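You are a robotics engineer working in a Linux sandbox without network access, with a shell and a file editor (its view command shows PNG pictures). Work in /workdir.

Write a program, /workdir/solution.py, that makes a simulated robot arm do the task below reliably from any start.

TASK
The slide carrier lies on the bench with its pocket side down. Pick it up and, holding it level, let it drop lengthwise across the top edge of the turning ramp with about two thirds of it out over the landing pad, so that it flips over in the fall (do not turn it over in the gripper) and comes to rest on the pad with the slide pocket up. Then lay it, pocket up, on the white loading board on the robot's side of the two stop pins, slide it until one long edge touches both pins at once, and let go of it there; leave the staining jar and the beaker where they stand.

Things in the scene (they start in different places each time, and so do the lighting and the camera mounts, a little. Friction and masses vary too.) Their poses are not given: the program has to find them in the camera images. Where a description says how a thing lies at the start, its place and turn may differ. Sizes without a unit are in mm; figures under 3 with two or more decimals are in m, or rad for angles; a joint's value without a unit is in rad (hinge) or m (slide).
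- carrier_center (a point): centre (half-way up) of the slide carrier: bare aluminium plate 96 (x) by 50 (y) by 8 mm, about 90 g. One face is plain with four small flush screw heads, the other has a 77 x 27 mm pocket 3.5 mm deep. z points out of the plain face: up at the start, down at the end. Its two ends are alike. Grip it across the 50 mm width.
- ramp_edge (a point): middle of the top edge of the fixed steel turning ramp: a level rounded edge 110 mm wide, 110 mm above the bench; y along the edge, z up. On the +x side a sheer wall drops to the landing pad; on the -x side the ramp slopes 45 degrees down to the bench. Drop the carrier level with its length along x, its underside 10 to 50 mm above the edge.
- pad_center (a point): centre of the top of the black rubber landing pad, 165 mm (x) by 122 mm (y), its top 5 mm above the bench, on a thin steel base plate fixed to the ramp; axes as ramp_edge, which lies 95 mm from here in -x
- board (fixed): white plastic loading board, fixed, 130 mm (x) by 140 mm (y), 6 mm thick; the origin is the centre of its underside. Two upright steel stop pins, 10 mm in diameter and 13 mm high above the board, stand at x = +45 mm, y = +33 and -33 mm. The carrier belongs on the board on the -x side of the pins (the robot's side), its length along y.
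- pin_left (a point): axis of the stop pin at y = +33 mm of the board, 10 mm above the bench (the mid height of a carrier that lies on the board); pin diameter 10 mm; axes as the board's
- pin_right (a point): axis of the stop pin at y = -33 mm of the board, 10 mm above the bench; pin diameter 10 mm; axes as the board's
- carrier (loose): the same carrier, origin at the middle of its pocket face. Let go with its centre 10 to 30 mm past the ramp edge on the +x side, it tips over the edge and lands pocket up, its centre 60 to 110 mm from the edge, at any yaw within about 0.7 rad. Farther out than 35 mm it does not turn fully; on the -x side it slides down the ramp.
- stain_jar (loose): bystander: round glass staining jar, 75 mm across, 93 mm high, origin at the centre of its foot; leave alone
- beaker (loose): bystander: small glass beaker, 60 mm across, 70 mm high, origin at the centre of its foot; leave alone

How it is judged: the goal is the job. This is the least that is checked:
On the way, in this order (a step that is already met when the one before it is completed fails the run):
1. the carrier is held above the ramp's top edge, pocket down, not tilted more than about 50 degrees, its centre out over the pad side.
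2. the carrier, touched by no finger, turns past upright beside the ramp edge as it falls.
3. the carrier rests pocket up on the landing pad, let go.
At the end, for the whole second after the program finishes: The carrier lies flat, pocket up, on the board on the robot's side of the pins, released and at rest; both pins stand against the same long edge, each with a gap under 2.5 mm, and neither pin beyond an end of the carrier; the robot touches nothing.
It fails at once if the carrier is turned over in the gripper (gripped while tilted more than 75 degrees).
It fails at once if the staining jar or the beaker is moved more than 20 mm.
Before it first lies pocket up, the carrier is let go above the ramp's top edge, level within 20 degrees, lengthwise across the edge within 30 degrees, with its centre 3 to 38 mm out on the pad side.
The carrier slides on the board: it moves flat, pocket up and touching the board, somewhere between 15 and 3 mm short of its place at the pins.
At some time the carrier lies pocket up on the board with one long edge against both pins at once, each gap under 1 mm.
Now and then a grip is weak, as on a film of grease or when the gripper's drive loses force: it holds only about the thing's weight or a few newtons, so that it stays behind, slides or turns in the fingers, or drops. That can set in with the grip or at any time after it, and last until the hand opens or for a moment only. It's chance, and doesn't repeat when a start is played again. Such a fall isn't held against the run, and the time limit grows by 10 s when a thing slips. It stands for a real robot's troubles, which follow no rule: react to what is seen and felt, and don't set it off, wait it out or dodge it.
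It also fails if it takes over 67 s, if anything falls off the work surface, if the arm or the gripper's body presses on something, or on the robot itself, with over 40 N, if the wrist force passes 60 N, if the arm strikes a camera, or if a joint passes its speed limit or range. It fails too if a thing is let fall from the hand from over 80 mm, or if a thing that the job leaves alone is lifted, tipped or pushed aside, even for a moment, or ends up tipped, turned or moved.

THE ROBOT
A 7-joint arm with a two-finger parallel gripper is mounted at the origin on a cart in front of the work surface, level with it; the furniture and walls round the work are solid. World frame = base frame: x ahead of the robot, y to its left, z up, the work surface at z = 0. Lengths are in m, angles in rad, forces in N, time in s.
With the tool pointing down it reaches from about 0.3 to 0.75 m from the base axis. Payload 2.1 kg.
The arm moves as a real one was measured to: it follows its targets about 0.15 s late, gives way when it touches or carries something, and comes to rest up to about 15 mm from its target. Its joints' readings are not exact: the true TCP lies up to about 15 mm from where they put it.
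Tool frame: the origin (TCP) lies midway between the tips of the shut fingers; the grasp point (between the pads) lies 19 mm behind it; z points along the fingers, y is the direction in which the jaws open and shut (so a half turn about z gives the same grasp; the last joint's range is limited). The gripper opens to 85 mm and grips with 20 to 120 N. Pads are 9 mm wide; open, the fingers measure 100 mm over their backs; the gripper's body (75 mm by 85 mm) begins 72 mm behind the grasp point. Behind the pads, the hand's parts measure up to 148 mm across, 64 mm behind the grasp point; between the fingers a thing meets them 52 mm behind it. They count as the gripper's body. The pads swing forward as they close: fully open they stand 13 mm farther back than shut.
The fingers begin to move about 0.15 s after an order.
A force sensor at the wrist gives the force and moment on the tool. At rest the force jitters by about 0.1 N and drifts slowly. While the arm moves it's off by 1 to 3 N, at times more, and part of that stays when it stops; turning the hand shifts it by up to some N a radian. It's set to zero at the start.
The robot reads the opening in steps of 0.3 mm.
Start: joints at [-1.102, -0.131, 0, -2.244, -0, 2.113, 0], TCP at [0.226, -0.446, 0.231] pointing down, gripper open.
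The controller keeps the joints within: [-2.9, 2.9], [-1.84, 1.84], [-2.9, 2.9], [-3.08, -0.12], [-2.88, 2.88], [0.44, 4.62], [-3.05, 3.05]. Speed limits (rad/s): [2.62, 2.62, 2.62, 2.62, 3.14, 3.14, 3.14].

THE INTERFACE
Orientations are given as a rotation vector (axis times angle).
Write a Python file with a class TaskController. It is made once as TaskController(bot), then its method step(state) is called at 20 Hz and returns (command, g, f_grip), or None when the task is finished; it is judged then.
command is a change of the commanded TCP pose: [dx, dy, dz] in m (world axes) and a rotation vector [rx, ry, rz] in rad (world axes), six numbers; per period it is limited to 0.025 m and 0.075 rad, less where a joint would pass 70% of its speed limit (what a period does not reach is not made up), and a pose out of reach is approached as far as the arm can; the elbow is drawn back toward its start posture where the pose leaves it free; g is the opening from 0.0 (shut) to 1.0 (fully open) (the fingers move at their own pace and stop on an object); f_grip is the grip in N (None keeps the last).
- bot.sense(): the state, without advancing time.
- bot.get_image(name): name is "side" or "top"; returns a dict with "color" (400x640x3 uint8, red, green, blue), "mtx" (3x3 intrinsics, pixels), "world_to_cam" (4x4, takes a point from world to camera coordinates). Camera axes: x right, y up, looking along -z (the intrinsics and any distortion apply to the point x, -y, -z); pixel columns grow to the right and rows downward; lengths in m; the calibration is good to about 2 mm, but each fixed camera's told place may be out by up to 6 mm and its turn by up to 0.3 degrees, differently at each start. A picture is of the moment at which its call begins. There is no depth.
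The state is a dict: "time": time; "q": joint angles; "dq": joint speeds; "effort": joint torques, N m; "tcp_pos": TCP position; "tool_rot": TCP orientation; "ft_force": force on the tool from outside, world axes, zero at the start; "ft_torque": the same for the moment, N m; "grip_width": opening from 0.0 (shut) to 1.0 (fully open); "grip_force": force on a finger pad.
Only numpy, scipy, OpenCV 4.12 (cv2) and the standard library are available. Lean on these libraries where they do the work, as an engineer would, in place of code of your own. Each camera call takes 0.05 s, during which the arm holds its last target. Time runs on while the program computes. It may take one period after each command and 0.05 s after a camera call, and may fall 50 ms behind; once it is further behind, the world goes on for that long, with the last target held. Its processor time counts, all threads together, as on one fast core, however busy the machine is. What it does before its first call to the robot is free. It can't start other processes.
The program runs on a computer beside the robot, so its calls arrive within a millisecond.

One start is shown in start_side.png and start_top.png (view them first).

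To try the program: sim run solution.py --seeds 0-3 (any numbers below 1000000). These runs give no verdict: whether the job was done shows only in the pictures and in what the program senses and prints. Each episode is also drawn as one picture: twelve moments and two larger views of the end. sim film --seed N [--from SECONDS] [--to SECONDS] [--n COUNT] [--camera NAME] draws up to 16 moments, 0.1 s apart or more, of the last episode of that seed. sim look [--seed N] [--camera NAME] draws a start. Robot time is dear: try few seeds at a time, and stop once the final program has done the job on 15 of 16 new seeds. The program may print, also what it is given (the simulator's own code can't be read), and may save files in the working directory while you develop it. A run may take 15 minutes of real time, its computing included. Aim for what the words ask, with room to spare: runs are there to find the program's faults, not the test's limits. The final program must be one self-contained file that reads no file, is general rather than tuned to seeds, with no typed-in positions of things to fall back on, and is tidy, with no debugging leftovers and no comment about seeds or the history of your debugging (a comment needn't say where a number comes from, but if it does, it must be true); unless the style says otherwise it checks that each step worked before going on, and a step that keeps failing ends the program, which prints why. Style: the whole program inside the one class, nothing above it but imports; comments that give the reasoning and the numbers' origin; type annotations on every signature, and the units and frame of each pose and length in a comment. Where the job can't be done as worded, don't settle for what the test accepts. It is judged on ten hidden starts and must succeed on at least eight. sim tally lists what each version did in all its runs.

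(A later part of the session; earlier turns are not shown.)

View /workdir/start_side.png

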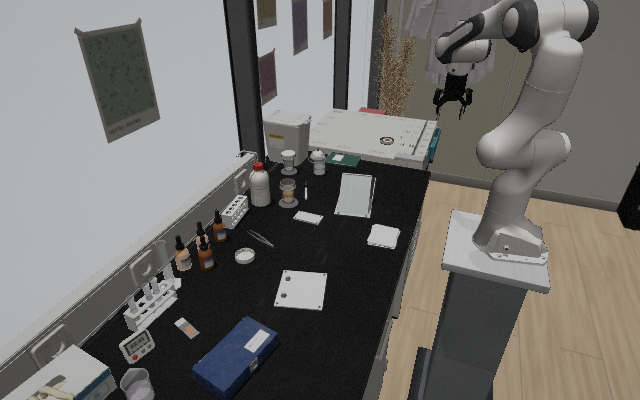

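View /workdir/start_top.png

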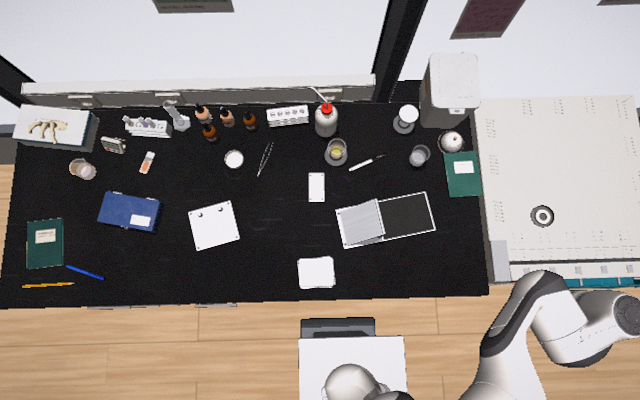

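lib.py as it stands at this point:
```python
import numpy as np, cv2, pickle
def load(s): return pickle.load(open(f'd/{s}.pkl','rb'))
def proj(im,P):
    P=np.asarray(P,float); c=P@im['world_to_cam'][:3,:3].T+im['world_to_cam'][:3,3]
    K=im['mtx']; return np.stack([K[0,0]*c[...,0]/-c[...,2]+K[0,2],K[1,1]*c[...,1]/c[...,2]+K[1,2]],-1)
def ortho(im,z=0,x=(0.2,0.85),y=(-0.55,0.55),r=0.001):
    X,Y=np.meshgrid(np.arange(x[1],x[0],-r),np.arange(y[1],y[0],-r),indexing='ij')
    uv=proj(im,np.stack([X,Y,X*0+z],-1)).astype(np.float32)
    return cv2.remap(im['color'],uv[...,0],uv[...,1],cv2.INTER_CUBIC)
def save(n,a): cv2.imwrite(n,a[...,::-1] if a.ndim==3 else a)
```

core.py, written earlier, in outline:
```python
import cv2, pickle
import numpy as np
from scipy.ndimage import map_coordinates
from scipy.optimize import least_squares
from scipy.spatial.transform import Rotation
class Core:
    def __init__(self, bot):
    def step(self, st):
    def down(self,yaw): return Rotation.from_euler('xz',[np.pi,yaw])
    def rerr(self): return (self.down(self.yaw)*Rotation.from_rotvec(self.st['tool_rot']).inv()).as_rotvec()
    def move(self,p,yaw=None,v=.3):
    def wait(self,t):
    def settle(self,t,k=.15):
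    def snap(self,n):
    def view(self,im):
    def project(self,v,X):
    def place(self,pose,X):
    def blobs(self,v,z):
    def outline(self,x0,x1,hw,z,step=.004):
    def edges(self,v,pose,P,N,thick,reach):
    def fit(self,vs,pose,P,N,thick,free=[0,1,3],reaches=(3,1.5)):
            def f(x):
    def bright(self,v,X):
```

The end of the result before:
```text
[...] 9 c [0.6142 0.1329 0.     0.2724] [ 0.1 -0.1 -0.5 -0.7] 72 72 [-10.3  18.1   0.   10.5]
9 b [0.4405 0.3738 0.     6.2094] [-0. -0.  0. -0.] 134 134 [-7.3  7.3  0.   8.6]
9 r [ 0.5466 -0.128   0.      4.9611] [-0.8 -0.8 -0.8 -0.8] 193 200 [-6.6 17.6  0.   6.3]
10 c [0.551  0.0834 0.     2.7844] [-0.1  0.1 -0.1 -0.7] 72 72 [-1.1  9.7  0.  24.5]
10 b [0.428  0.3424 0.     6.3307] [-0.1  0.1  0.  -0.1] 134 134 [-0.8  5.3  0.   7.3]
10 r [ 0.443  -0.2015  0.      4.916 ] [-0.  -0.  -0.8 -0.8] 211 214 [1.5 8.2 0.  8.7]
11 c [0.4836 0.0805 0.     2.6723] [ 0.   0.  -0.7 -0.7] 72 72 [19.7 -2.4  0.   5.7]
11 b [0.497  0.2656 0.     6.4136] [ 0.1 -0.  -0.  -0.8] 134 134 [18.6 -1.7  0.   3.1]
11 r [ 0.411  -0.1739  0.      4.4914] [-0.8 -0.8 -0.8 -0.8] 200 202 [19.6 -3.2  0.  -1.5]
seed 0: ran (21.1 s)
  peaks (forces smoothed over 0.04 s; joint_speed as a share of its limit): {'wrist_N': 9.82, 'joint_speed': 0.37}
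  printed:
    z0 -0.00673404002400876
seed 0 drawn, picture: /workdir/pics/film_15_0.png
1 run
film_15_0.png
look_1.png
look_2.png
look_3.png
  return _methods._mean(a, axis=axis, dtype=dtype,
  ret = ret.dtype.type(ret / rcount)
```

```bash
cd /workdir; cp exp.pkl exp0.pkl; cat > t3.py <<'E'
from lib import *
np.set_printoptions(precision=1,suppress=True,linewidth=200)
log,imgs=pickle.load(open('exp0.pkl','rb'))
for i,l in enumerate(log):
    if i%3==0 or l['tag'] in('stay',): print('%.2f'%l['time'],l['tag'],l['tcp_pos']*1e3,'cmd-tcp',(l['cp']-l['tcp_pos'])*1e3,'rerr',l['rerr']*1e3,'F',l['ft_force'],'T',l['ft_torque']*100,'%.1f %.0f'%(l['grip_width']*85,l['grip_force']))
o=[]
for n in ['pre','grip','turn','lift2','ramp','drop','away']:
    d=imgs[n]
    o.append(np.hstack([cv2.resize(d['top']['color'][140:270,230:430],None,fx=2.6,fy=2.6,interpolation=cv2.INTER_CUBIC),cv2.resize(d['side']['color'][150:280,240:390],None,fx=2.6,fy=2.6,interpolation=cv2.INTER_CUBIC)]))
o.append(o[-1]*0)
save('o.png',np.hstack([np.vstack(o[:4]),np.vstack(o[4:])]))
E
python3 t3.py
```

View /workdir/o.png

```text
0.00 over [ 225.7 -445.6  230.8] cmd-tcp [ 0.3  0.7 -0. ] rerr [-1.  -0.5  0.6] F [0. 0. 0.] T [-0.1 -0.1 -0.2] 84.9 0
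0.25 over [ 225.7 -445.6  230.8] cmd-tcp [ 4.7 11.  -0.5] rerr [-1.  -0.5  9.6] F [-0.2 -0.2  0.2] T [-1.3  1.1  0.4] 84.9 0
0.40 over [ 228.2 -442.3  228.8] cmd-tcp [11.6 30.1  0.5] rerr [-4.3 -3.2 21.6] F [-1.6 -0.7  1. ] T [-8.1  5.1 -0. ] 84.9 0
0.55 over [ 238.  -427.4  224.3] cmd-tcp [16.1 48.7  3.5] rerr [-12.3 -11.   25.8] F [-0.8 -0.4 -2. ] T [-10.7   2.2   0.1] 84.9 0
0.70 over [ 253.6 -398.2  222.5] cmd-tcp [18.9 63.2  3.5] rerr [-15.3 -19.   32.8] F [-2.  -1.   0.1] T [-10.   -0.4   0.7] 84.9 0
0.85 over [ 273.2 -356.2  222.1] cmd-tcp [21.3 73.3  1.5] rerr [-15.4 -21.6  40.9] F [-0.3 -2.7  0.4] T [-7.5 -1.2  0.6] 84.9 0
1.00 over [ 295.5 -304.2  220.8] cmd-tcp [23.9 80.2  0.3] rerr [-13.9 -22.6  47.7] F [-0.2  0.  -1.3] T [-5.5  0.2  1.3] 84.9 0
1.15 over [ 320.1 -245.   218.5] cmd-tcp [26.1 84.3 -0.3] rerr [ -9.7 -22.3  52.1] F [ 0.4  0.  -0. ] T [-3.3 -0.8  0.7] 84.9 0
1.30 over [ 345.5 -180.5  216.3] cmd-tcp [28.5 85.5 -0.9] rerr [ -3.5 -20.1  54.3] F [-3.6 -0.5 -0.7] T [-0.3 -1.1  1.4] 84.9 0
1.45 over [ 369.8 -113.2  214.5] cmd-tcp [32.  83.9 -2. ] rerr [  2.4 -18.   54.6] F [-0.5 -2.5  0.4] T [ -1.4 -11.1   0. ] 84.9 0
1.60 over [389.2 -46.8 213.1] cmd-tcp [39.4 80.9 -3.4] rerr [ 11.8 -15.2  54. ] F [-1.4  2.1  0.8] T [7.5 3.8 1.1] 84.9 0
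1.75 over [411.5  15.  214.6] cmd-tcp [42.  77.8 -7.5] rerr [25.8  3.5 51. ] F [-2.   2.  -0.3] T [7.4 7.4 1.1] 84.9 0
1.90 over [434.9  77.1 213.7] cmd-tcp [40.6 67.9 -8.8] rerr [13.2 16.9 49.7] F [-0.9  0.1  0.1] T [10.8  8.4  0.8] 84.9 0
2.05 over [456.8 130.4 211.2] cmd-tcp [37.2 58.2 -8.2] rerr [ 4.9 18.3 42.8] F [0.6 1.  0.5] T [8.4 6.4 1.5] 84.9 0
2.20 over [476.9 175.3 208.7] cmd-tcp [31.3 46.9 -7.2] rerr [-0.  15.5 32.1] F [-3.9 -0.4  0.4] T [8.3 8.4 1.1] 84.9 0
2.35 over [495.5 212.4 205.8] cmd-tcp [22.2 32.2 -5.3] rerr [-8.3 17.2 19.7] F [-1.8  0.6 -0.6] T [5.6 6.5 1.5] 84.9 0
2.50 over [509.9 241.  202.1] cmd-tcp [12.1 13.9 -2.1] rerr [-19.1  19.8   5.6] F [-2.8  0.5 -0.5] T [8.3 7.1 1.7] 84.9 0
2.65 low [518.9 256.  198.9] cmd-tcp [  3.4  -0.4 -14.2] rerr [-24.9  16.9  -5.7] F [-1.6  0.5  0.1] T [6.6 6.1 1.6] 84.9 0
2.80 low [520.8 257.3 193. ] cmd-tcp [  1.5  -1.7 -73. ] rerr [-21.    7.2  -8.2] F [-0.9  0.2  1.1] T [ 7.9 -4.2  0.9] 84.9 0
2.95 low [514.8 250.3 153.9] cmd-tcp [  7.5   5.3 -98.6] rerr [ -0.5 -17.   -6.9] F [-1.1 -0.   4.1] T [1.5 5.4 2. ] 84.9 0
3.10 low [510.  247.9  77.9] cmd-tcp [ 12.3   7.7 -37.9] rerr [  0.6 -33.2  -6.5] F [-0.9  1.9 -0.6] T [-0.3  5.1  2.2] 84.9 0
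3.25 low [509.6 252.2  26.5] cmd-tcp [12.7  3.4 13.5] rerr [-13.8 -43.3  -5.9] F [-2.6 -0.9 -3.7] T [1.9 3.6 1.8] 84.9 0
3.40 low [518.3 256.5  27.7] cmd-tcp [ 4.  -0.9 12.3] rerr [-16.  -25.9  -8.4] F [-2.6 -0.8  0.7] T [ 5.2 -1.4  1.6] 84.9 0
3.55 low [524.1 258.   36.3] cmd-tcp [-1.8 -2.4  3.7] rerr [-10.2  -5.2 -13.4] F [-2.2 -0.7 -0.1] T [1.6 8.  1.6] 84.9 0
3.70 low [524.8 256.4  36.1] cmd-tcp [-2.5 -0.8  3.9] rerr [ -2.4  -2.1 -13. ] F [-2.6 -0.5 -0.2] T [2.4 9.  1.7] 84.9 0
3.85 settle [524.1 255.3  34.4] cmd-tcp [-2.4  0.4  7.2] rerr [ 1.6 -4.5 -6.9] F [-2.  -0.4 -0. ] T [3.3 6.3 1.2] 84.9 0
4.00 settle [523.8 255.4  34.3] cmd-tcp [-2.7  0.4 10. ] rerr [ 3.1 -5.2 -0.3] F [-3.   0.1 -0.5] T [4.1 7.6 1.8] 84.9 0
4.15 settle [524.7 256.4  37.2] cmd-tcp [-4.5 -0.8  8.8] rerr [ 2.5 -1.2  6.6] F [-2.2 -0.6 -0.3] T [4.7 6.4 1.1] 84.9 0
4.30 settle [524.6 256.7  40.1] cmd-tcp [-5.6 -1.7  6.2] rerr [2.1 1.7 8.8] F [-2.1 -0.3  0.2] T [4.4 6.1 1.5] 84.9 0
4.45 settle [523.1 255.6  41. ] cmd-tcp [-4.6 -0.8  4.9] rerr [2.9 0.5 7. ] F [-2.1  0.1 -0.5] T [3.  6.7 1.8] 84.9 0
4.60 settle [521.6 254.6  40.7] cmd-tcp [-3.   0.6  4.9] rerr [ 3.7 -2.2  3.9] F [-2.1 -0.  -0.1] T [4.  7.  1.1] 84.9 0
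4.75 settle [520.9 254.4  40.3] cmd-tcp [-1.8  1.4  5.1] rerr [ 3.9 -4.1  1. ] F [-2.5 -0.6  0.2] T [4.1 6.2 1.2] 84.9 0
4.90 settle [520.6 254.4  40. ] cmd-tcp [-0.8  1.9  5.4] rerr [ 3.9 -5.3 -0.6] F [-2.2 -0.2 -0.2] T [4.2 7.3 1.3] 84.9 0
5.05 settle [520.5 254.5  40. ] cmd-tcp [0.1 2.3 5.3] rerr [ 4.1 -5.7 -1.2] F [-2.6 -0.2 -0.1] T [3.7 6.2 1.8] 84.9 0
5.20 settle [520.6 254.6  40.3] cmd-tcp [0.8 2.7 5. ] rerr [ 4.  -5.4 -1.1] F [-2.5 -0.5 -0.4] T [3.8 7.5 1.4] 84.9 0
5.45 touch [521.7 255.1  40.2] cmd-tcp [-0.1  2.3  3. ] rerr [ 2.  -2.1 -0.5] F [-2.5 -0.3  0. ] T [4.1 6.2 1.4] 84.9 0
5.60 touch [521.9 255.1  40. ] cmd-tcp [-0.2  2.4  0.3] rerr [ 2.3 -1.6 -0.3] F [-2.5 -0.4  0. ] T [4.2 5.9 1.9] 84.9 0
5.75 touch [521.2 254.4  38.6] cmd-tcp [ 0.4  3.  -1.4] rerr [ 3.  -1.5 -0.2] F [-2.1 -0.6  0.1] T [4.1 6.2 1.2] 84.9 0
5.90 touch [520.2 253.8  36.9] cmd-tcp [ 1.4  3.6 -2.6] rerr [ 3.5 -0.9 -0.3] F [-2.2 -0.7  0.4] T [4.2 6.9 1. ] 84.9 0
6.05 touch [519.4 253.3  35.3] cmd-tcp [ 2.2  4.2 -4. ] rerr [ 3.9 -0.1 -0.2] F [-2.3 -0.2  0. ] T [4.8 7.  1.6] 84.9 0
6.20 touch [518.6 252.7  33.7] cmd-tcp [ 3.   4.7 -5.4] rerr [ 4.2  0.7 -0.3] F [-2.4 -0.2  0.2] T [4.6 7.  1.6] 84.9 0
6.35 touch [518.2 252.6  31.2] cmd-tcp [ 3.4  4.9 -6. ] rerr [ 4.1  1.  -0.3] F [-2.5 -0.2  0.4] T [4.2 6.9 1.4] 84.9 0
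6.50 touch [518.1 252.6  28. ] cmd-tcp [ 3.5  4.8 -5.7] rerr [ 3.8  0.8 -0.3] F [-3.  -0.3 -0.2] T [3.8 7.3 1.6] 84.9 0
6.65 touch [518.1 252.6  24.7] cmd-tcp [ 3.5  4.8 -5.5] rerr [ 3.6  0.7 -0.3] F [-2.  -0.3 -0.2] T [4.5 6.8 1.1] 84.9 0
6.80 touch [518.  252.6  21.8] cmd-tcp [ 3.6  4.8 -5.6] rerr [ 3.3  0.6 -0.3] F [-2.6 -0.3 -0.1] T [4.4 8.2 1.2] 84.9 0
6.95 touch [518.  252.6  18.9] cmd-tcp [ 3.6  4.8 -5.7] rerr [ 3.1  0.6 -0.3] F [-2.6 -0.1  0.4] T [4.3 7.7 2. ] 84.9 0
7.10 touch [517.9 252.6  15.9] cmd-tcp [ 3.7  4.8 -5.7] rerr [ 2.8  0.5 -0.3] F [-2.3  0.1  0.3] T [4.2 7.9 1.9] 84.9 0
7.25 touch [517.7 252.6  12.9] cmd-tcp [ 3.9  4.8 -5.7] rerr [ 2.6  0.4 -0.4] F [-2.5  0.1 -0.6] T [4.  6.9 1.4] 84.9 0
7.40 touch [517.6 252.7   9.9] cmd-tcp [ 4.   4.8 -5.7] rerr [ 2.3  0.3 -0.3] F [-2.4 -0.1  0.5] T [3.8 6.9 1.6] 84.9 0
7.55 touch [517.5 252.7   7. ] cmd-tcp [ 4.1  4.8 -5.7] rerr [ 2.1  0.3 -0.4] F [-1.9 -0.  -0.1] T [4.3 6.6 1.8] 84.9 0
7.70 touch [517.3 252.6   4. ] cmd-tcp [ 4.3  4.8 -5.8] rerr [ 1.9  0.2 -0.4] F [-2.4  0.1 -0.4] T [4.5 7.2 0.9] 84.9 0
7.85 touch [517.1 252.6   1. ] cmd-tcp [ 4.5  4.8 -5.8] rerr [ 1.6  0.2 -0.4] F [-2.  -0.1  0.1] T [3.5 6.3 1. ] 84.9 0
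8.00 touch [516.9 252.6  -2. ] cmd-tcp [ 4.7  4.9 -5.8] rerr [ 1.3  0.1 -0.5] F [-2.7 -0.3  0. ] T [3.4 6.9 2. ] 84.9 0
8.15 touch [516.8 252.5  -4.9] cmd-tcp [ 4.8  4.9 -5.8] rerr [ 1.1  0.1 -0.4] F [-2.8 -0.4 -0. ] T [4.1 7.3 1.8] 84.9 0
8.25 stay [516.8 252.6  -6.7] cmd-tcp [ 4.8  4.9 -5.1] rerr [ 0.6  0.6 -0.6] F [-7.4 -3.6 12.6] T [-34.3 134.7  18.9] 84.9 7
8.30 stay [516.8 252.5  -6.6] cmd-tcp [ 4.8  4.9 -5.1] rerr [ 0.4  0.6 -1.8] F [-5.2 -2.   7.6] T [-9.6 80.4 11.7] 84.9 4
8.35 stay [516.8 252.5  -6.6] cmd-tcp [ 4.8  4.9 -5.1] rerr [ 0.2  0.4 -2.2] F [-5.4 -2.1  7.3] T [-10.9  75.   10.2] 84.9 3
8.40 stay [516.8 252.5  -6.7] cmd-tcp [ 4.8  4.9 -5.1] rerr [ 0.2  0.3 -2.5] F [-5.1 -2.   6.8] T [-12.8  74.   10.3] 84.9 3
8.45 stay [516.8 252.5  -6.7] cmd-tcp [ 4.8  4.9 -5.1] rerr [ 0.1  0.3 -2.6] F [-5.2 -1.7  7.1] T [-14.8  74.   10.4] 84.9 3
8.50 stay [516.8 252.5  -6.7] cmd-tcp [ 4.8  4.9 -5.1] rerr [-0.   0.2 -2.6] F [-5.  -1.9  7.4] T [-16.6  74.7  10.5] 84.9 4
8.55 stay [516.8 252.5  -6.7] cmd-tcp [ 4.8  4.9 -5.1] rerr [-0.1  0.1 -2.8] F [-5.4 -2.1  8. ] T [-15.9  75.6  10.1] 84.9 4
8.60 stay [516.8 252.5  -6.7] cmd-tcp [ 4.8  4.9 -5.1] rerr [-0.1  0.1 -2.8] F [-5.4 -2.2  8.7] T [-16.5  77.6  10.1] 84.9 4
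8.75 up [517.1 252.6  -6.4] cmd-tcp [ 4.5  4.8 15.9] rerr [-0.7  0.7 -3. ] F [-4.6 -1.7  1.5] T [-27.9  73.5   7.2] 84.9 1
8.90 up [523.5 256.    1.9] cmd-tcp [-1.9  1.4  7.6] rerr [-8.3 15.4 -1.3] F [-1.9 -0.8  0.1] T [4.3 4.7 1.6] 84.9 0
9.05 up [525.7 257.4   6.5] cmd-tcp [-5.5 -0.6  2.4] rerr [-11.7  22.5  -0.7] F [-2.5 -0.5  0.4] T [2.1 9.3 1.6] 84.9 0
9.20 up [525.4 257.1   6.2] cmd-tcp [-6.6 -1.1  1.8] rerr [-10.8  21.6  -0.3] F [-2.3 -0.6 -0.3] T [2.9 8.4 1.9] 84.9 0
9.35 up [523.4 255.9   5.5] cmd-tcp [-5.4 -0.2  1.8] rerr [-6.9 14.9  0.1] F [-1.9 -0.3 -0.1] T [2.5 8.7 1.6] 84.9 0
9.50 up [521.2 254.9   4.7] cmd-tcp [-3.   1.   2.4] rerr [-3.1  7.6  0.2] F [-2.7 -0.2 -0.1] T [3.  8.2 1.6] 84.9 0
9.65 up [520.2 254.4   4.6] cmd-tcp [-1.1  1.9  2.3] rerr [-0.7  3.1  0.2] F [-2.2 -0.7  0.1] T [2.9 8.1 2. ] 84.9 0
9.80 up [520.5 254.6   5.5] cmd-tcp [-0.6  2.3  1. ] rerr [0.4 0.9 0.3] F [-2.4 -0.2 -0.1] T [2.6 6.7 1.2] 84.9 0
9.95 close [521.  254.8   6.2] cmd-tcp [-0.7  2.3 -0.2] rerr [ 0.7 -0.1  0.2] F [-2.4 -0.2  0.1] T [3.9 6.7 1.5] 84.9 0
10.10 close [521.1 254.9   6.4] cmd-tcp [-0.8  2.3 -0.4] rerr [ 0.8 -0.6  0.1] F [-2.4 -0.4  0.1] T [3.5 6.5 1.5] 84.9 0
10.25 close [521.1 254.9   6.4] cmd-tcp [-0.7  2.2 -0.4] rerr [ 0.9 -0.8  0. ] F [-2.6 -0.3  0. ] T [3.2 6.4 1.1] 64.3 0
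10.40 close [521.8 255.3   7.7] cmd-tcp [-1.4  1.8 -1.7] rerr [ 0.7 -0.4  0.1] F [-2.5  0.3  0.9] T [7.6 1.3 1.7] 45.5 65
10.55 close [521.8 255.3   7.3] cmd-tcp [-1.4  1.8 -1.3] rerr [ 1.3 -1.7  0.1] F [-2.6 -0.2  2.4] T [-3.1 19.   1.1] 45.5 65
10.70 close [521.8 255.3   7.3] cmd-tcp [-1.4  1.8 -1.3] rerr [ 1.3 -1.7  0.1] F [-2.8 -0.3  2.6] T [-2.8 25.1  1.9] 45.5 65
10.85 close [521.8 255.3   7.3] cmd-tcp [-1.4  1.8 -1.3] rerr [ 1.3 -1.7  0.1] F [-3.2 -0.4  2.9] T [-6.5 31.6  2.1] 45.5 65
11.00 close [521.7 255.3   7.3] cmd-tcp [-1.4  1.8 -1.3] rerr [ 1.3 -1.8  0. ] F [-3.  -0.4  3. ] T [-6.9 33.   2.6] 45.5 65
11.15 lift [521.8 255.3   7.3] cmd-tcp [-1.4  1.9 -0.2] rerr [ 1.3 -1.8  0.1] F [-3.2 -0.5  3. ] T [-7.4 34.   1.8] 45.5 65
11.40 lift [521.9 255.3   7.4] cmd-tcp [-1.5  1.8 13.6] rerr [ 1.3 -1.6  0.1] F [-2.8 -0.4  0.6] T [ 0.1 15.1  1.2] 45.5 65
11.55 lift [523.7 256.1   9.7] cmd-tcp [-3.3  1.1 25.1] rerr [ 1.4 -1.3  0. ] F [-2.6 -0.3 -1.9] T [2.9 8.9 1.4] 45.5 65
11.70 lift [527.4 257.6  22.1] cmd-tcp [-7.1 -0.5 13.9] rerr [1.2 0.4 0.2] F [-2.5 -1.  -0.1] T [5.3 3.2 1.6] 45.5 65
11.85 lift [527.3 257.6  32.8] cmd-tcp [-6.9 -0.5  3.2] rerr [ 2.5 -0.9  0.2] F [-2.7 -0.8  0.6] T [3.2 6.8 1. ] 45.5 65
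12.00 lift [525.9 257.1  32.9] cmd-tcp [-5.6  0.   3.1] rerr [ 4.3 -4.1  0. ] F [-2.1 -0.6 -1.2] T [3.7 6.8 1.6] 45.5 65
12.15 turn [525.3 256.6  32.4] cmd-tcp [-4.9  0.5  3.7] rerr [ 5.1 -5.3 -4.4] F [-2.2 -0.3 -0.9] T [4.2 6.2 1.9] 45.5 65
12.40 turn [525.2 256.6  32.3] cmd-tcp [-4.9  0.5  5.1] rerr [  4.7  -5.7 -68.5] F [-2.6 -0.  -0.9] T [4.7 6.1 1.5] 45.5 65
12.55 turn [525.2 256.4  32.3] cmd-tcp [-4.9  0.7  7.9] rerr [   1.1   -7.4 -181.1] F [-2.4  0.5 -0.3] T [4.9 5.6 2.1] 45.5 65
12.70 turn [525.5 256.   32.4] cmd-tcp [-5.1  1.1 11.6] rerr [  -0.5   -7.7 -271. ] F [-2.3 -1.4 -0.9] T [3.3 4.  1.4] 45.5 65
12.85 turn [525.7 256.4  34.6] cmd-tcp [-5.4  0.7 13.4] rerr [  -0.4   -6.2 -319. ] F [-2.3  0.1 -0.8] T [4.5 1.2 1.2] 45.5 65
13.00 turn [525.8 256.5  39.4] cmd-tcp [-5.4  0.6 12.4] rerr [   0.8   -5.5 -317.9] F [-0.5 -1.3 -0.7] T [ 5.4 -3.3  0.5] 45.5 65
13.15 turn [525.6 256.3  44. ] cmd-tcp [-5.3  0.8 10.5] rerr [   2.3   -5.6 -268.3] F [ 0.9 -0.7 -1. ] T [ 4.  -5.8  0. ] 45.5 65
13.30 turn [525.4 256.1  47.3] cmd-tcp [-5.   1.   8.6] rerr [   3.8   -5.7 -178.8] F [ 1.7 -0.2 -1.6] T [ 2.5 -7.4 -0. ] 45.5 65
13.45 turn [525.2 256.   49. ] cmd-tcp [-4.8  1.1  7. ] rerr [  5.1  -5.7 -81.6] F [0.6 0.7 0.2] T [ 2.7 -9.7 -0.2] 45.5 65
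13.60 turn [525.  255.9  49.3] cmd-tcp [-4.7  1.2  6.7] rerr [  5.5  -6.  -41.5] F [ 0.9 -0.2 -1.4] T [  2. -11.   0.] 45.5 65
13.75 turn [525.  255.9  49.3] cmd-tcp [-4.6  1.2  6.7] rerr [  5.6  -6.1 -30. ] F [ 1.  -0.4 -0.9] T [  1.2 -11.6  -0. ] 45.5 65
13.90 lift2 [525.  256.   49.3] cmd-tcp [-4.6  1.2 10.1] rerr [  5.6  -6.1 -26.3] F [ 1.  -0.5 -0.9] T [  2.7 -11.5  -0.2] 45.5 65
14.15 lift2 [525.1 256.1  50. ] cmd-tcp [-4.8  1.1 51. ] rerr [  5.4  -5.9 -24.2] F [ 0.7  0.4 -2.2] T [ 1.  -9.   0.4] 45.5 65
14.30 lift2 [528.6 259.4  70.5] cmd-tcp [-8.2 -2.3 72.1] rerr [  0.1  -4.7 -22. ] F [ 1.3  0.6 -3.6] T [ -1.1 -10.7   0.1] 45.5 65
14.45 lift2 [531.5 264.6 124.6] cmd-tcp [-11.1  -7.5  21.4] rerr [-13.7  -2.  -19.2] F [2. 1. 0.] T [  5.  -19.4  -0. ] 45.5 65
14.60 lift2 [524.8 263.  155.4] cmd-tcp [-4.5 -5.8 -9.4] rerr [-19.6  -7.2 -17.1] F [0.6 0.  2.5] T [-2.6 -5.4 -0.1] 45.5 65
14.75 lift2 [518.9 259.2 148.3] cmd-tcp [ 1.4 -2.1 -2.3] rerr [-12.  -22.6 -15.6] F [ 0.6 -1.  -1. ] T [-5.  -8.3  0.2] 45.5 65
14.90 ramp [517.1 257.8 143.1] cmd-tcp [ 3.6 -3.   2.8] rerr [ -7.  -30.6 -15.4] F [ 0.7 -0.7 -1.6] T [ -2.9 -12.3  -0.5] 45.5 65
15.15 ramp [517.5 257.  143.1] cmd-tcp [  8.6 -35.8   2.1] rerr [ -6.4 -30.3 -14.7] F [-0.   1.  -0.9] T [  8.9 -10.1  -0.9] 45.5 65
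15.30 ramp [524.  239.8 141.8] cmd-tcp [ 12.3 -81.3   2.1] rerr [  0.4 -30.3   1.4] F [-0.8  3.  -1.3] T [33.4 -8.3 -3.4] 45.5 65
15.45 ramp [537.9 180.6 137.3] cmd-tcp [ 10.  -93.    5.2] rerr [ 11.2 -39.8  17.3] F [3.  2.9 0.5] T [ 19.5 -18.8  -1.2] 45.5 65
15.60 ramp [550.2  98.8 136.6] cmd-tcp [  6.7 -66.1   4.8] rerr [ 14.7 -46.7  27.5] F [ 4.1 -3.3 -0.7] T [-11.  -24.1   1.2] 45.5 65
15.75 ramp [555.9  32.6 137.9] cmd-tcp [  4.3 -20.6   3.1] rerr [ 14.4 -47.   27. ] F [ 4.  -3.9 -0.7] T [-27.2 -19.8   3.1] 45.5 65
15.90 ramp [557.5   3.6 138.2] cmd-tcp [2.7 8.4 2.8] rerr [ 13.  -45.5  18.9] F [ 1.8 -2.8 -1.2] T [-25.3 -17.6   2.7] 45.5 65
16.05 ramp [557.6   7.  138.1] cmd-tcp [2.6 5.  2.9] rerr [ 11.6 -45.3   7.4] F [ 1.5 -1.2 -0.8] T [  1.5 -16.2  -0.3] 45.5 65
16.20 ramp [557.6  12.6 137.9] cmd-tcp [ 4.6 -1.   3.7] rerr [ 10.1 -44.9  -2.1] F [ 1.1 -0.2 -1.5] T [  5.6 -14.2  -0.2] 45.5 65
16.35 ramp [560.4  11.1 137.8] cmd-tcp [ 3.1 -0.2  4.4] rerr [  9.2 -34.1   0.8] F [ 1.3 -0.8 -0.7] T [  0.1 -14.1  -0.6] 45.5 65
16.50 ramp [563.2   8.6 136.6] cmd-tcp [0.2 2.9 6.7] rerr [  7.7 -19.3   5.2] F [ 1.5 -0.4 -1. ] T [ -2.1 -15.1  -0.1] 45.5 65
16.65 ramp [563.9   8.8 136.7] cmd-tcp [-1.2  3.6  7.8] rerr [ 4.8 -7.1  4.9] F [ 1.2 -0.5 -0.9] T [ -1.  -11.7  -0.8] 45.5 65
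16.80 ramp [563.1  10.2 138.6] cmd-tcp [-1.   2.5  6.5] rerr [1.3 0.9 2.6] F [ 1.5 -0.1 -0.8] T [-0.6 -9.1 -0. ] 45.5 65
16.95 ramp [562.   11.1 140.2] cmd-tcp [0.  1.4 4.6] rerr [-1.5  4.3  0.7] F [ 1.3 -0.8 -0.8] T [-1.6 -8.5 -0.3] 45.5 65
17.10 ramp [561.4  11.2 140.4] cmd-tcp [1.  1.  3.9] rerr [-3.1  4.4  0.2] F [ 1.6 -0.3 -0.5] T [ -2.  -10.4  -0.7] 45.5 65
17.25 ramp [561.2  11.2 140.2] cmd-tcp [1.5 0.7 3.7] rerr [-4.3  3.9  0.2] F [ 1.  -0.4 -0.7] T [-1.9 -9.8 -0.8] 45.5 65
17.50 open [561.1  11.5 140.1] cmd-tcp [1.6 0.3 3.8] rerr [-5.8  3.7  0.1] F [ 1.1 -0.6 -0.8] T [-3.2 -8.9 -0.8] 45.5 65
17.65 open [561.2  11.7 140. ] cmd-tcp [1.6 0.2 3.9] rerr [-6.5  3.7  0.2] F [ 1.1 -0.5 -0.3] T [-2.6 -9.1 -1. ] 58.9 0
17.80 open [561.1  11.9 140. ] cmd-tcp [1.6 0.  4. ] rerr [-7.4  3.6  0.1] F [ 1.1 -0.3  0.2] T [-2.4 -8.2 -0.5] 81.4 0
17.95 open [561.1  12.  139.9] cmd-tcp [ 1.6 -0.1  4. ] rerr [-8.3  3.6  0.2] F [ 1.1 -0.2 -0.1] T [-2.5 -9.  -0.2] 84.9 0
18.10 open [561.1  12.2 139.8] cmd-tcp [ 1.6 -0.3  4.1] rerr [-9.1  3.4  0.3] F [ 1.2 -0.6 -0.2] T [-2.7 -9.6 -0.3] 84.9 0
18.25 open [561.1  12.3 139.8] cmd-tcp [ 1.6 -0.4  4.1] rerr [-10.    3.4   0.2] F [ 0.9 -0.6 -0. ] T [-3.3 -8.8 -0.8] 84.9 0
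18.40 open [561.1  12.5 139.8] cmd-tcp [ 1.6 -0.6  4.1] rerr [-10.8   3.3   0.2] F [ 1.3 -0.5 -0.1] T [-3.5 -8.8 -0.6] 84.9 0
18.55 open [561.1  12.6 139.7] cmd-tcp [ 1.6 -0.7  4.2] rerr [-11.5   3.3   0.2] F [ 1.2 -0.4  0.1] T [-3.5 -8.9 -0.4] 84.9 0
18.80 away [561.1  12.8 139.7] cmd-tcp [-3.9 20.9  9.7] rerr [-12.5   3.4   0.2] F [ 1.2 -0.6 -0.2] T [-6.4 -9.1 -0.5] 84.9 0
18.95 away [561.3  22.5 141.3] cmd-tcp [-18.   67.1  22.1] rerr [-15.5   5.9 -12.3] F [ 1.7 -1.9 -1.3] T [-29.3 -12.    0.8] 84.9 0
19.10 away [557.7  71.8 151.1] cmd-tcp [-30.8  83.5  28.6] rerr [-26.5  19.1 -26. ] F [ 1.2 -3.8 -0.3] T [-25.1 -16.9   0.5] 84.9 0
19.25 away [540.4 150.4 169.5] cmd-tcp [-25.2  51.6  21.9] rerr [-36.   28.7 -38.2] F [-3.   0.8  0.6] T [ 9.8 -9.9 -0.8] 84.9 0
19.40 away [518.7 208.4 186. ] cmd-tcp [-5.9  3.5  7.9] rerr [-35.2  34.6 -40.9] F [-0.3  1.9 -2. ] T [24.2  7.1 -1.1] 84.9 0
19.55 away [511.7 223.1 192. ] cmd-tcp [  1.  -11.2   1.9] rerr [-30.7  36.7 -32.9] F [0.6 0.6 0.2] T [ 5.8  0.4 -0.5] 84.9 0
```

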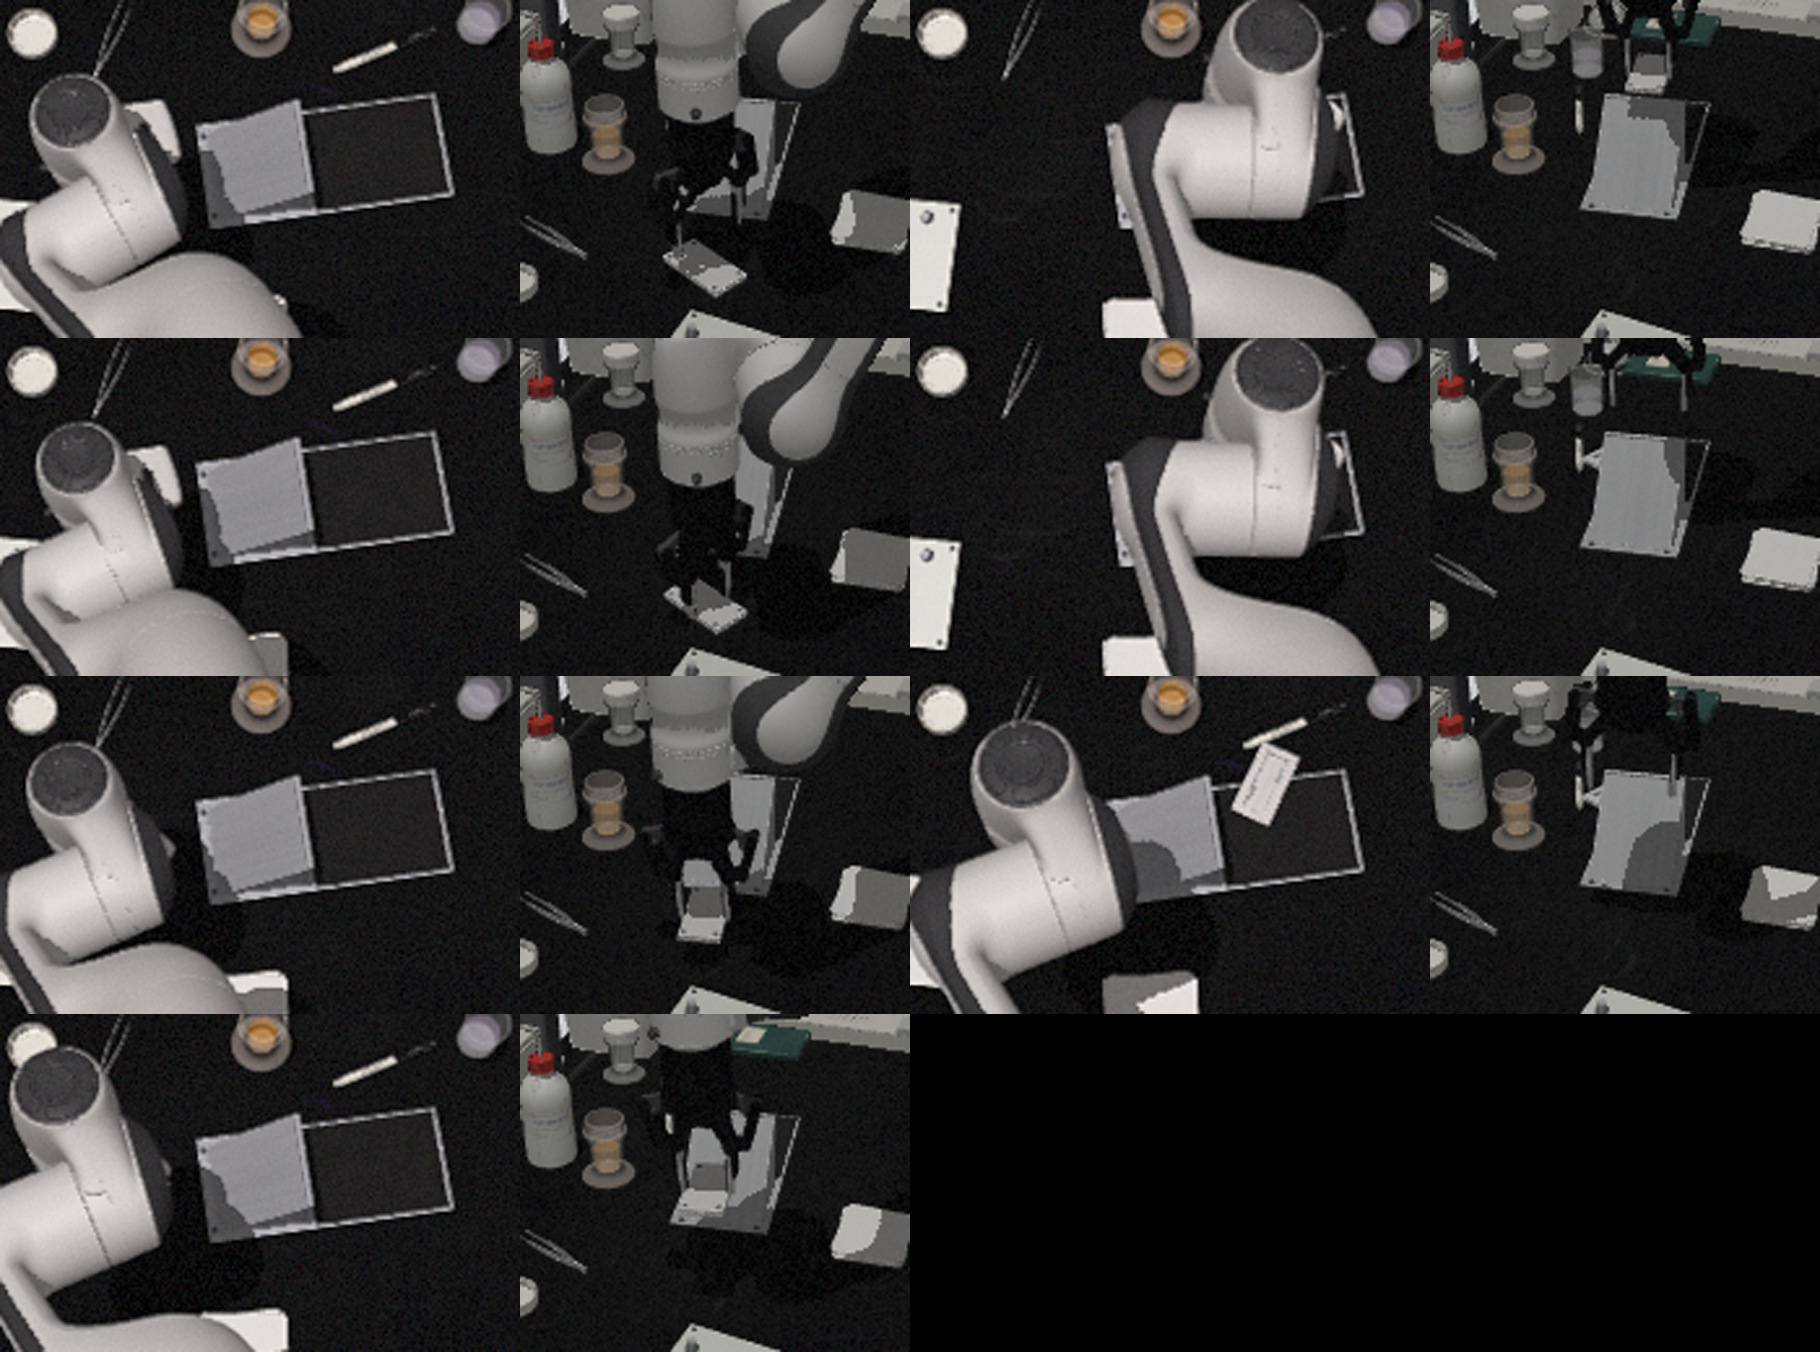

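```bash
cd /workdir; sim film --seed 0 --from 17.4 --to 18.6 --n 12; sim film --seed 0 --camera foo; cat > t4.py <<'E'
from lib import *
log,imgs=pickle.load(open('exp0.pkl','rb'))
o=[]
for n in ['pre','grip','lift','turn','ramp','drop']:
    d=imgs[n]; u,v=proj(d['side'],d['st']['tcp_pos']).astype(int)
    o.append(cv2.resize(d['side']['color'][v-35:v+25,u-30:u+30],None,fx=8,fy=8,interpolation=cv2.INTER_NEAREST))
d=imgs['away'];o.append(cv2.resize(d['top']['color'][150:210,335:395],None,fx=8,fy=8,interpolation=cv2.INTER_NEAREST))
d=imgs['start'];u,v=proj(d['side'],d['st']['tcp_pos']).astype(int);o.append(cv2.resize(d['side']['color'][v-50:v+10,u-30:u+30],None,fx=8,fy=8,interpolation=cv2.INTER_NEAREST))
save('o.png',(255*(np.vstack([np.hstack(o[:4]),np.hstack(o[4:])])/255)**.7).astype(np.uint8))
E
python3 t4.py; ls pics
```

View /workdir/o.png

View /workdir/pics/film_15_0.png

```text
picture: /workdir/pics/part_0_0.png
film_15_0.png
look_1.png
look_2.png
look_3.png
part_0_0.png
refused: cameras: side, top
```

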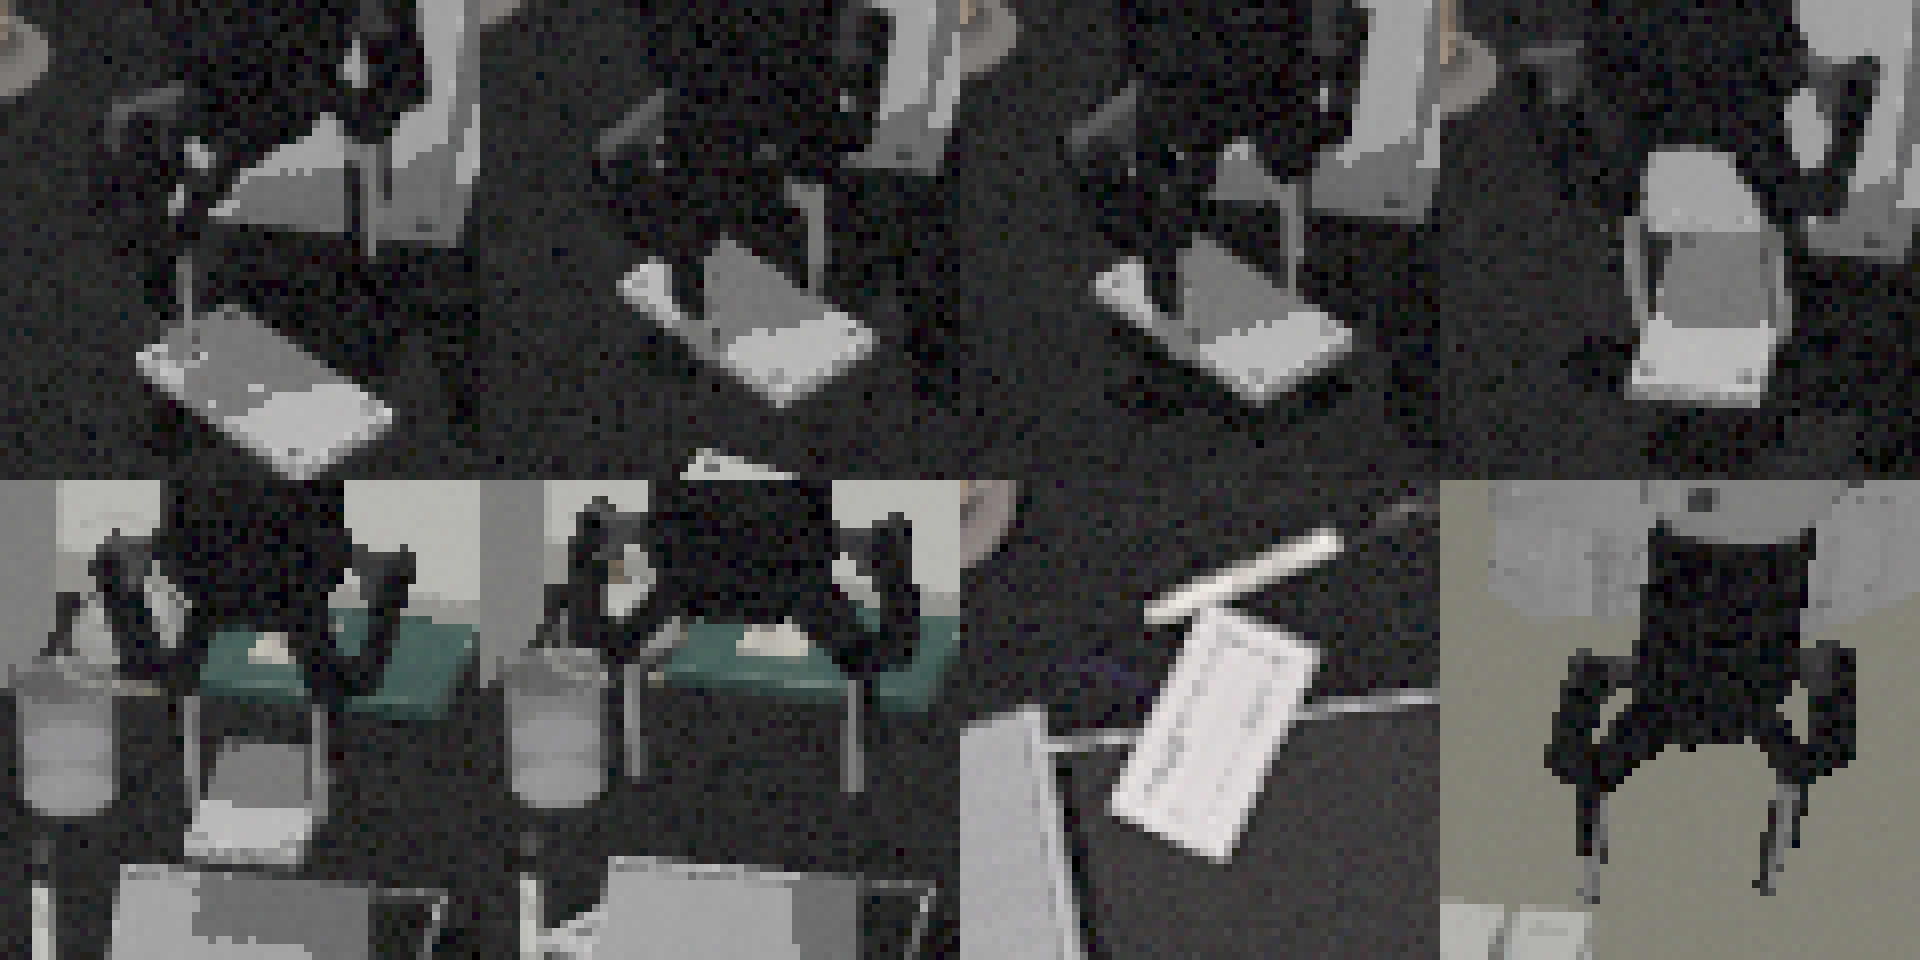

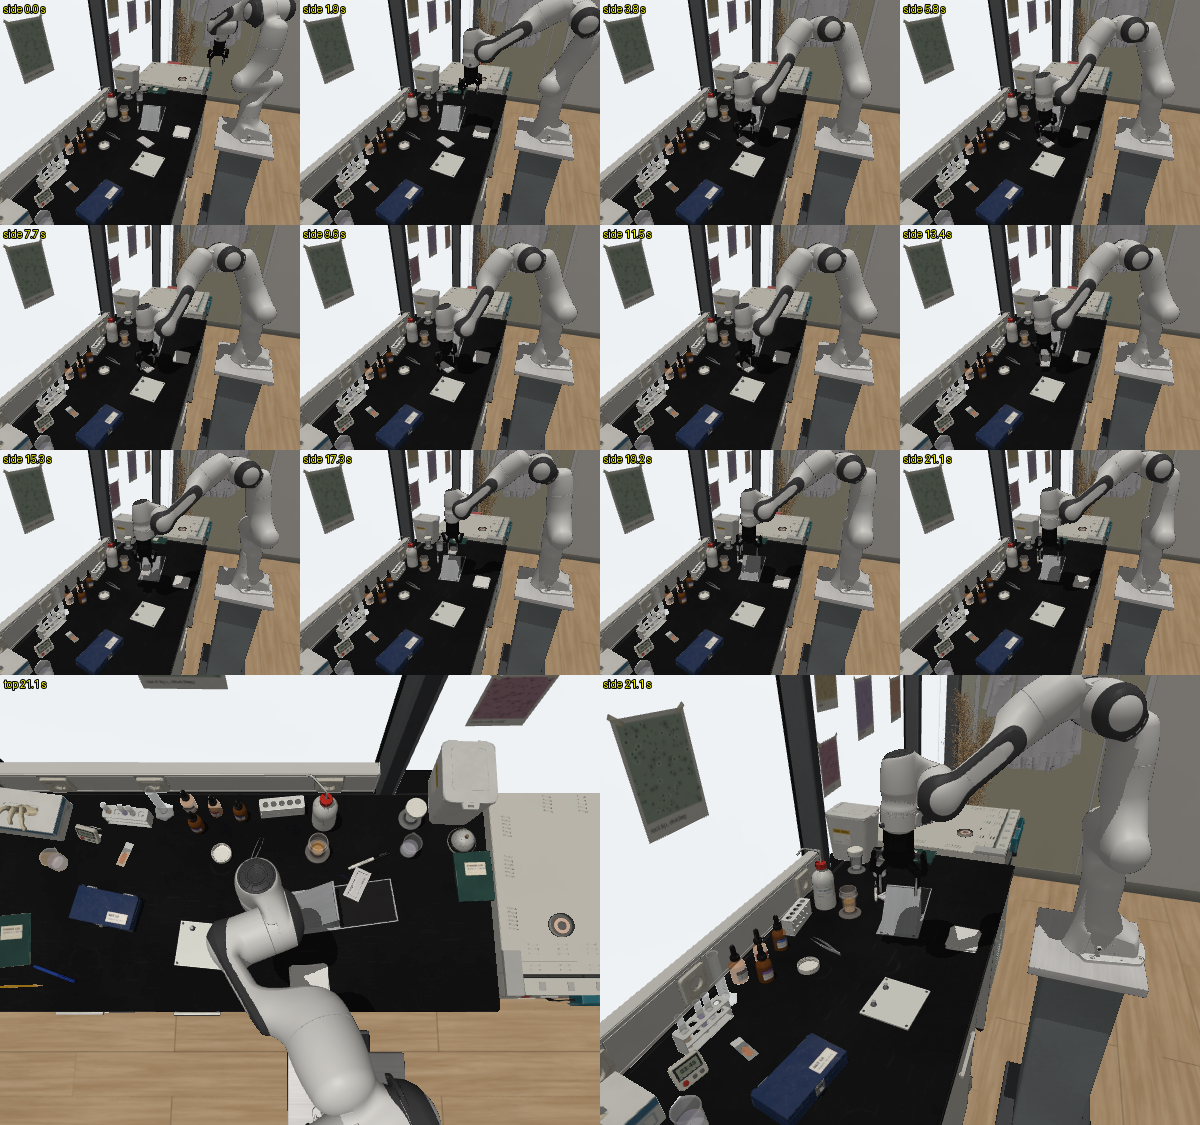

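View /workdir/pics/part_0_0.png

```bash
cd /workdir; cat > t5.py <<'E'
from lib import *
from core import *
np.set_printoptions(precision=1,suppress=True,linewidth=200)
c=Core(None)
log,imgs=pickle.load(open('exp0.pkl','rb'))
(car,_,_),(bo,_,_),(ra,_,_)=c.survey(c.view(imgs['start']['top']))
M=c.outline(-.048,.048,.025,.008)
cs=c.fit([c.view(imgs['start']['side'])],car,*M,.008,reaches=(6,3,1.5))[0]
print(car*1e3,cs*1e3,ra*1e3)
zg=imgs['grip']['st']['tcp_pos'][2]
for n in ['grip','lift','turn','ramp']:
    st=imgs[n]['st']; x=Rotation.from_rotvec(st['tool_rot']).apply([1,0,0]); p=np.r_[st['tcp_pos']-[0,0,zg],np.arctan2(x[1],x[0])]
    q,r,E=c.fit([c.view(imgs[n]['side'])],p+cs-car,*M,.008,reaches=(4,2,1.5))
    print(n,(q-(cs-car)-p)*1e3,(abs(r)<.6).sum())
q,r,E=c.fit([c.view(imgs['away']['top'])],np.array([.625,-.05,.003,-.45]),*M,.008,reaches=(6,4,2,1.5))
d=q-ra;print((abs(r)<.6).sum(),c.place(np.r_[0,0,0,-ra[3]],d[:3])*1e3,np.degrees(d[3])%180)
E
python3 t5.py
```

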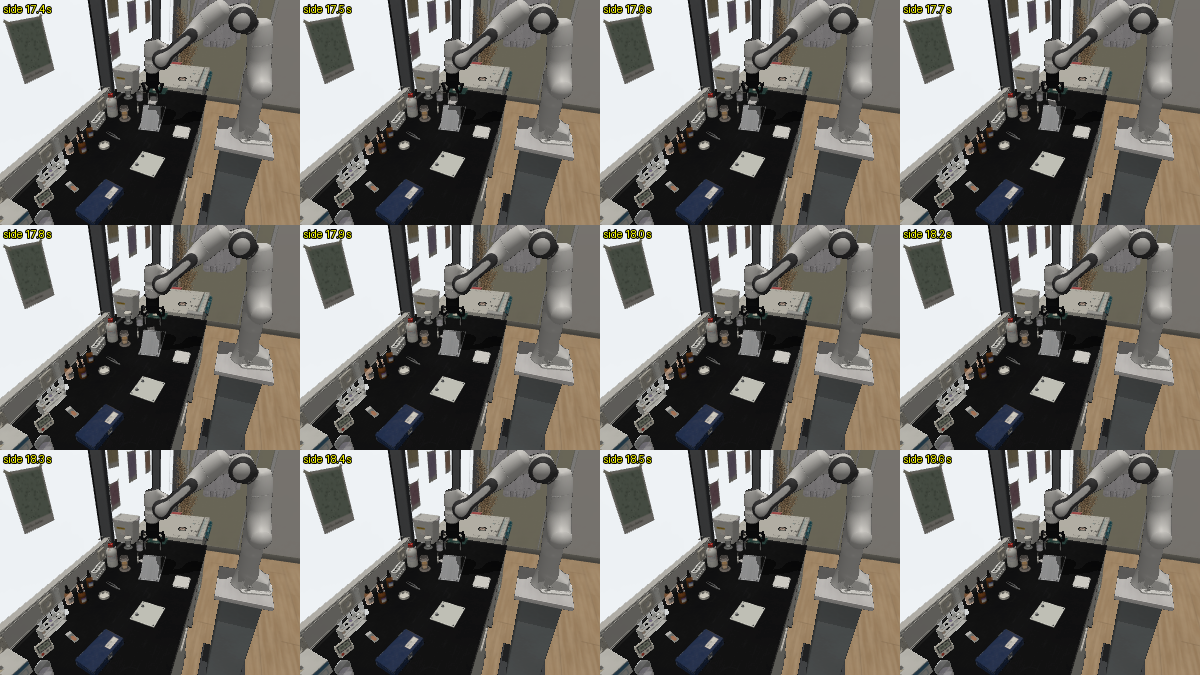

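```text
[ 522.3  255.6    0.  2654.7] [ 512.2  266.7    0.  2656.2] [ 559.7   28.3    0.  4846.9]
grip [ 1.1 -2.1  0.  19.5] 53
lift [ 0.7 -0.9  0.  22.2] 50
turn [-5.  -4.2  0.   6.6] 46
ramp [-3.6  6.2  0.   0.9] 53
70 [79.7 59.5  3. ] 56.12401080952634
```

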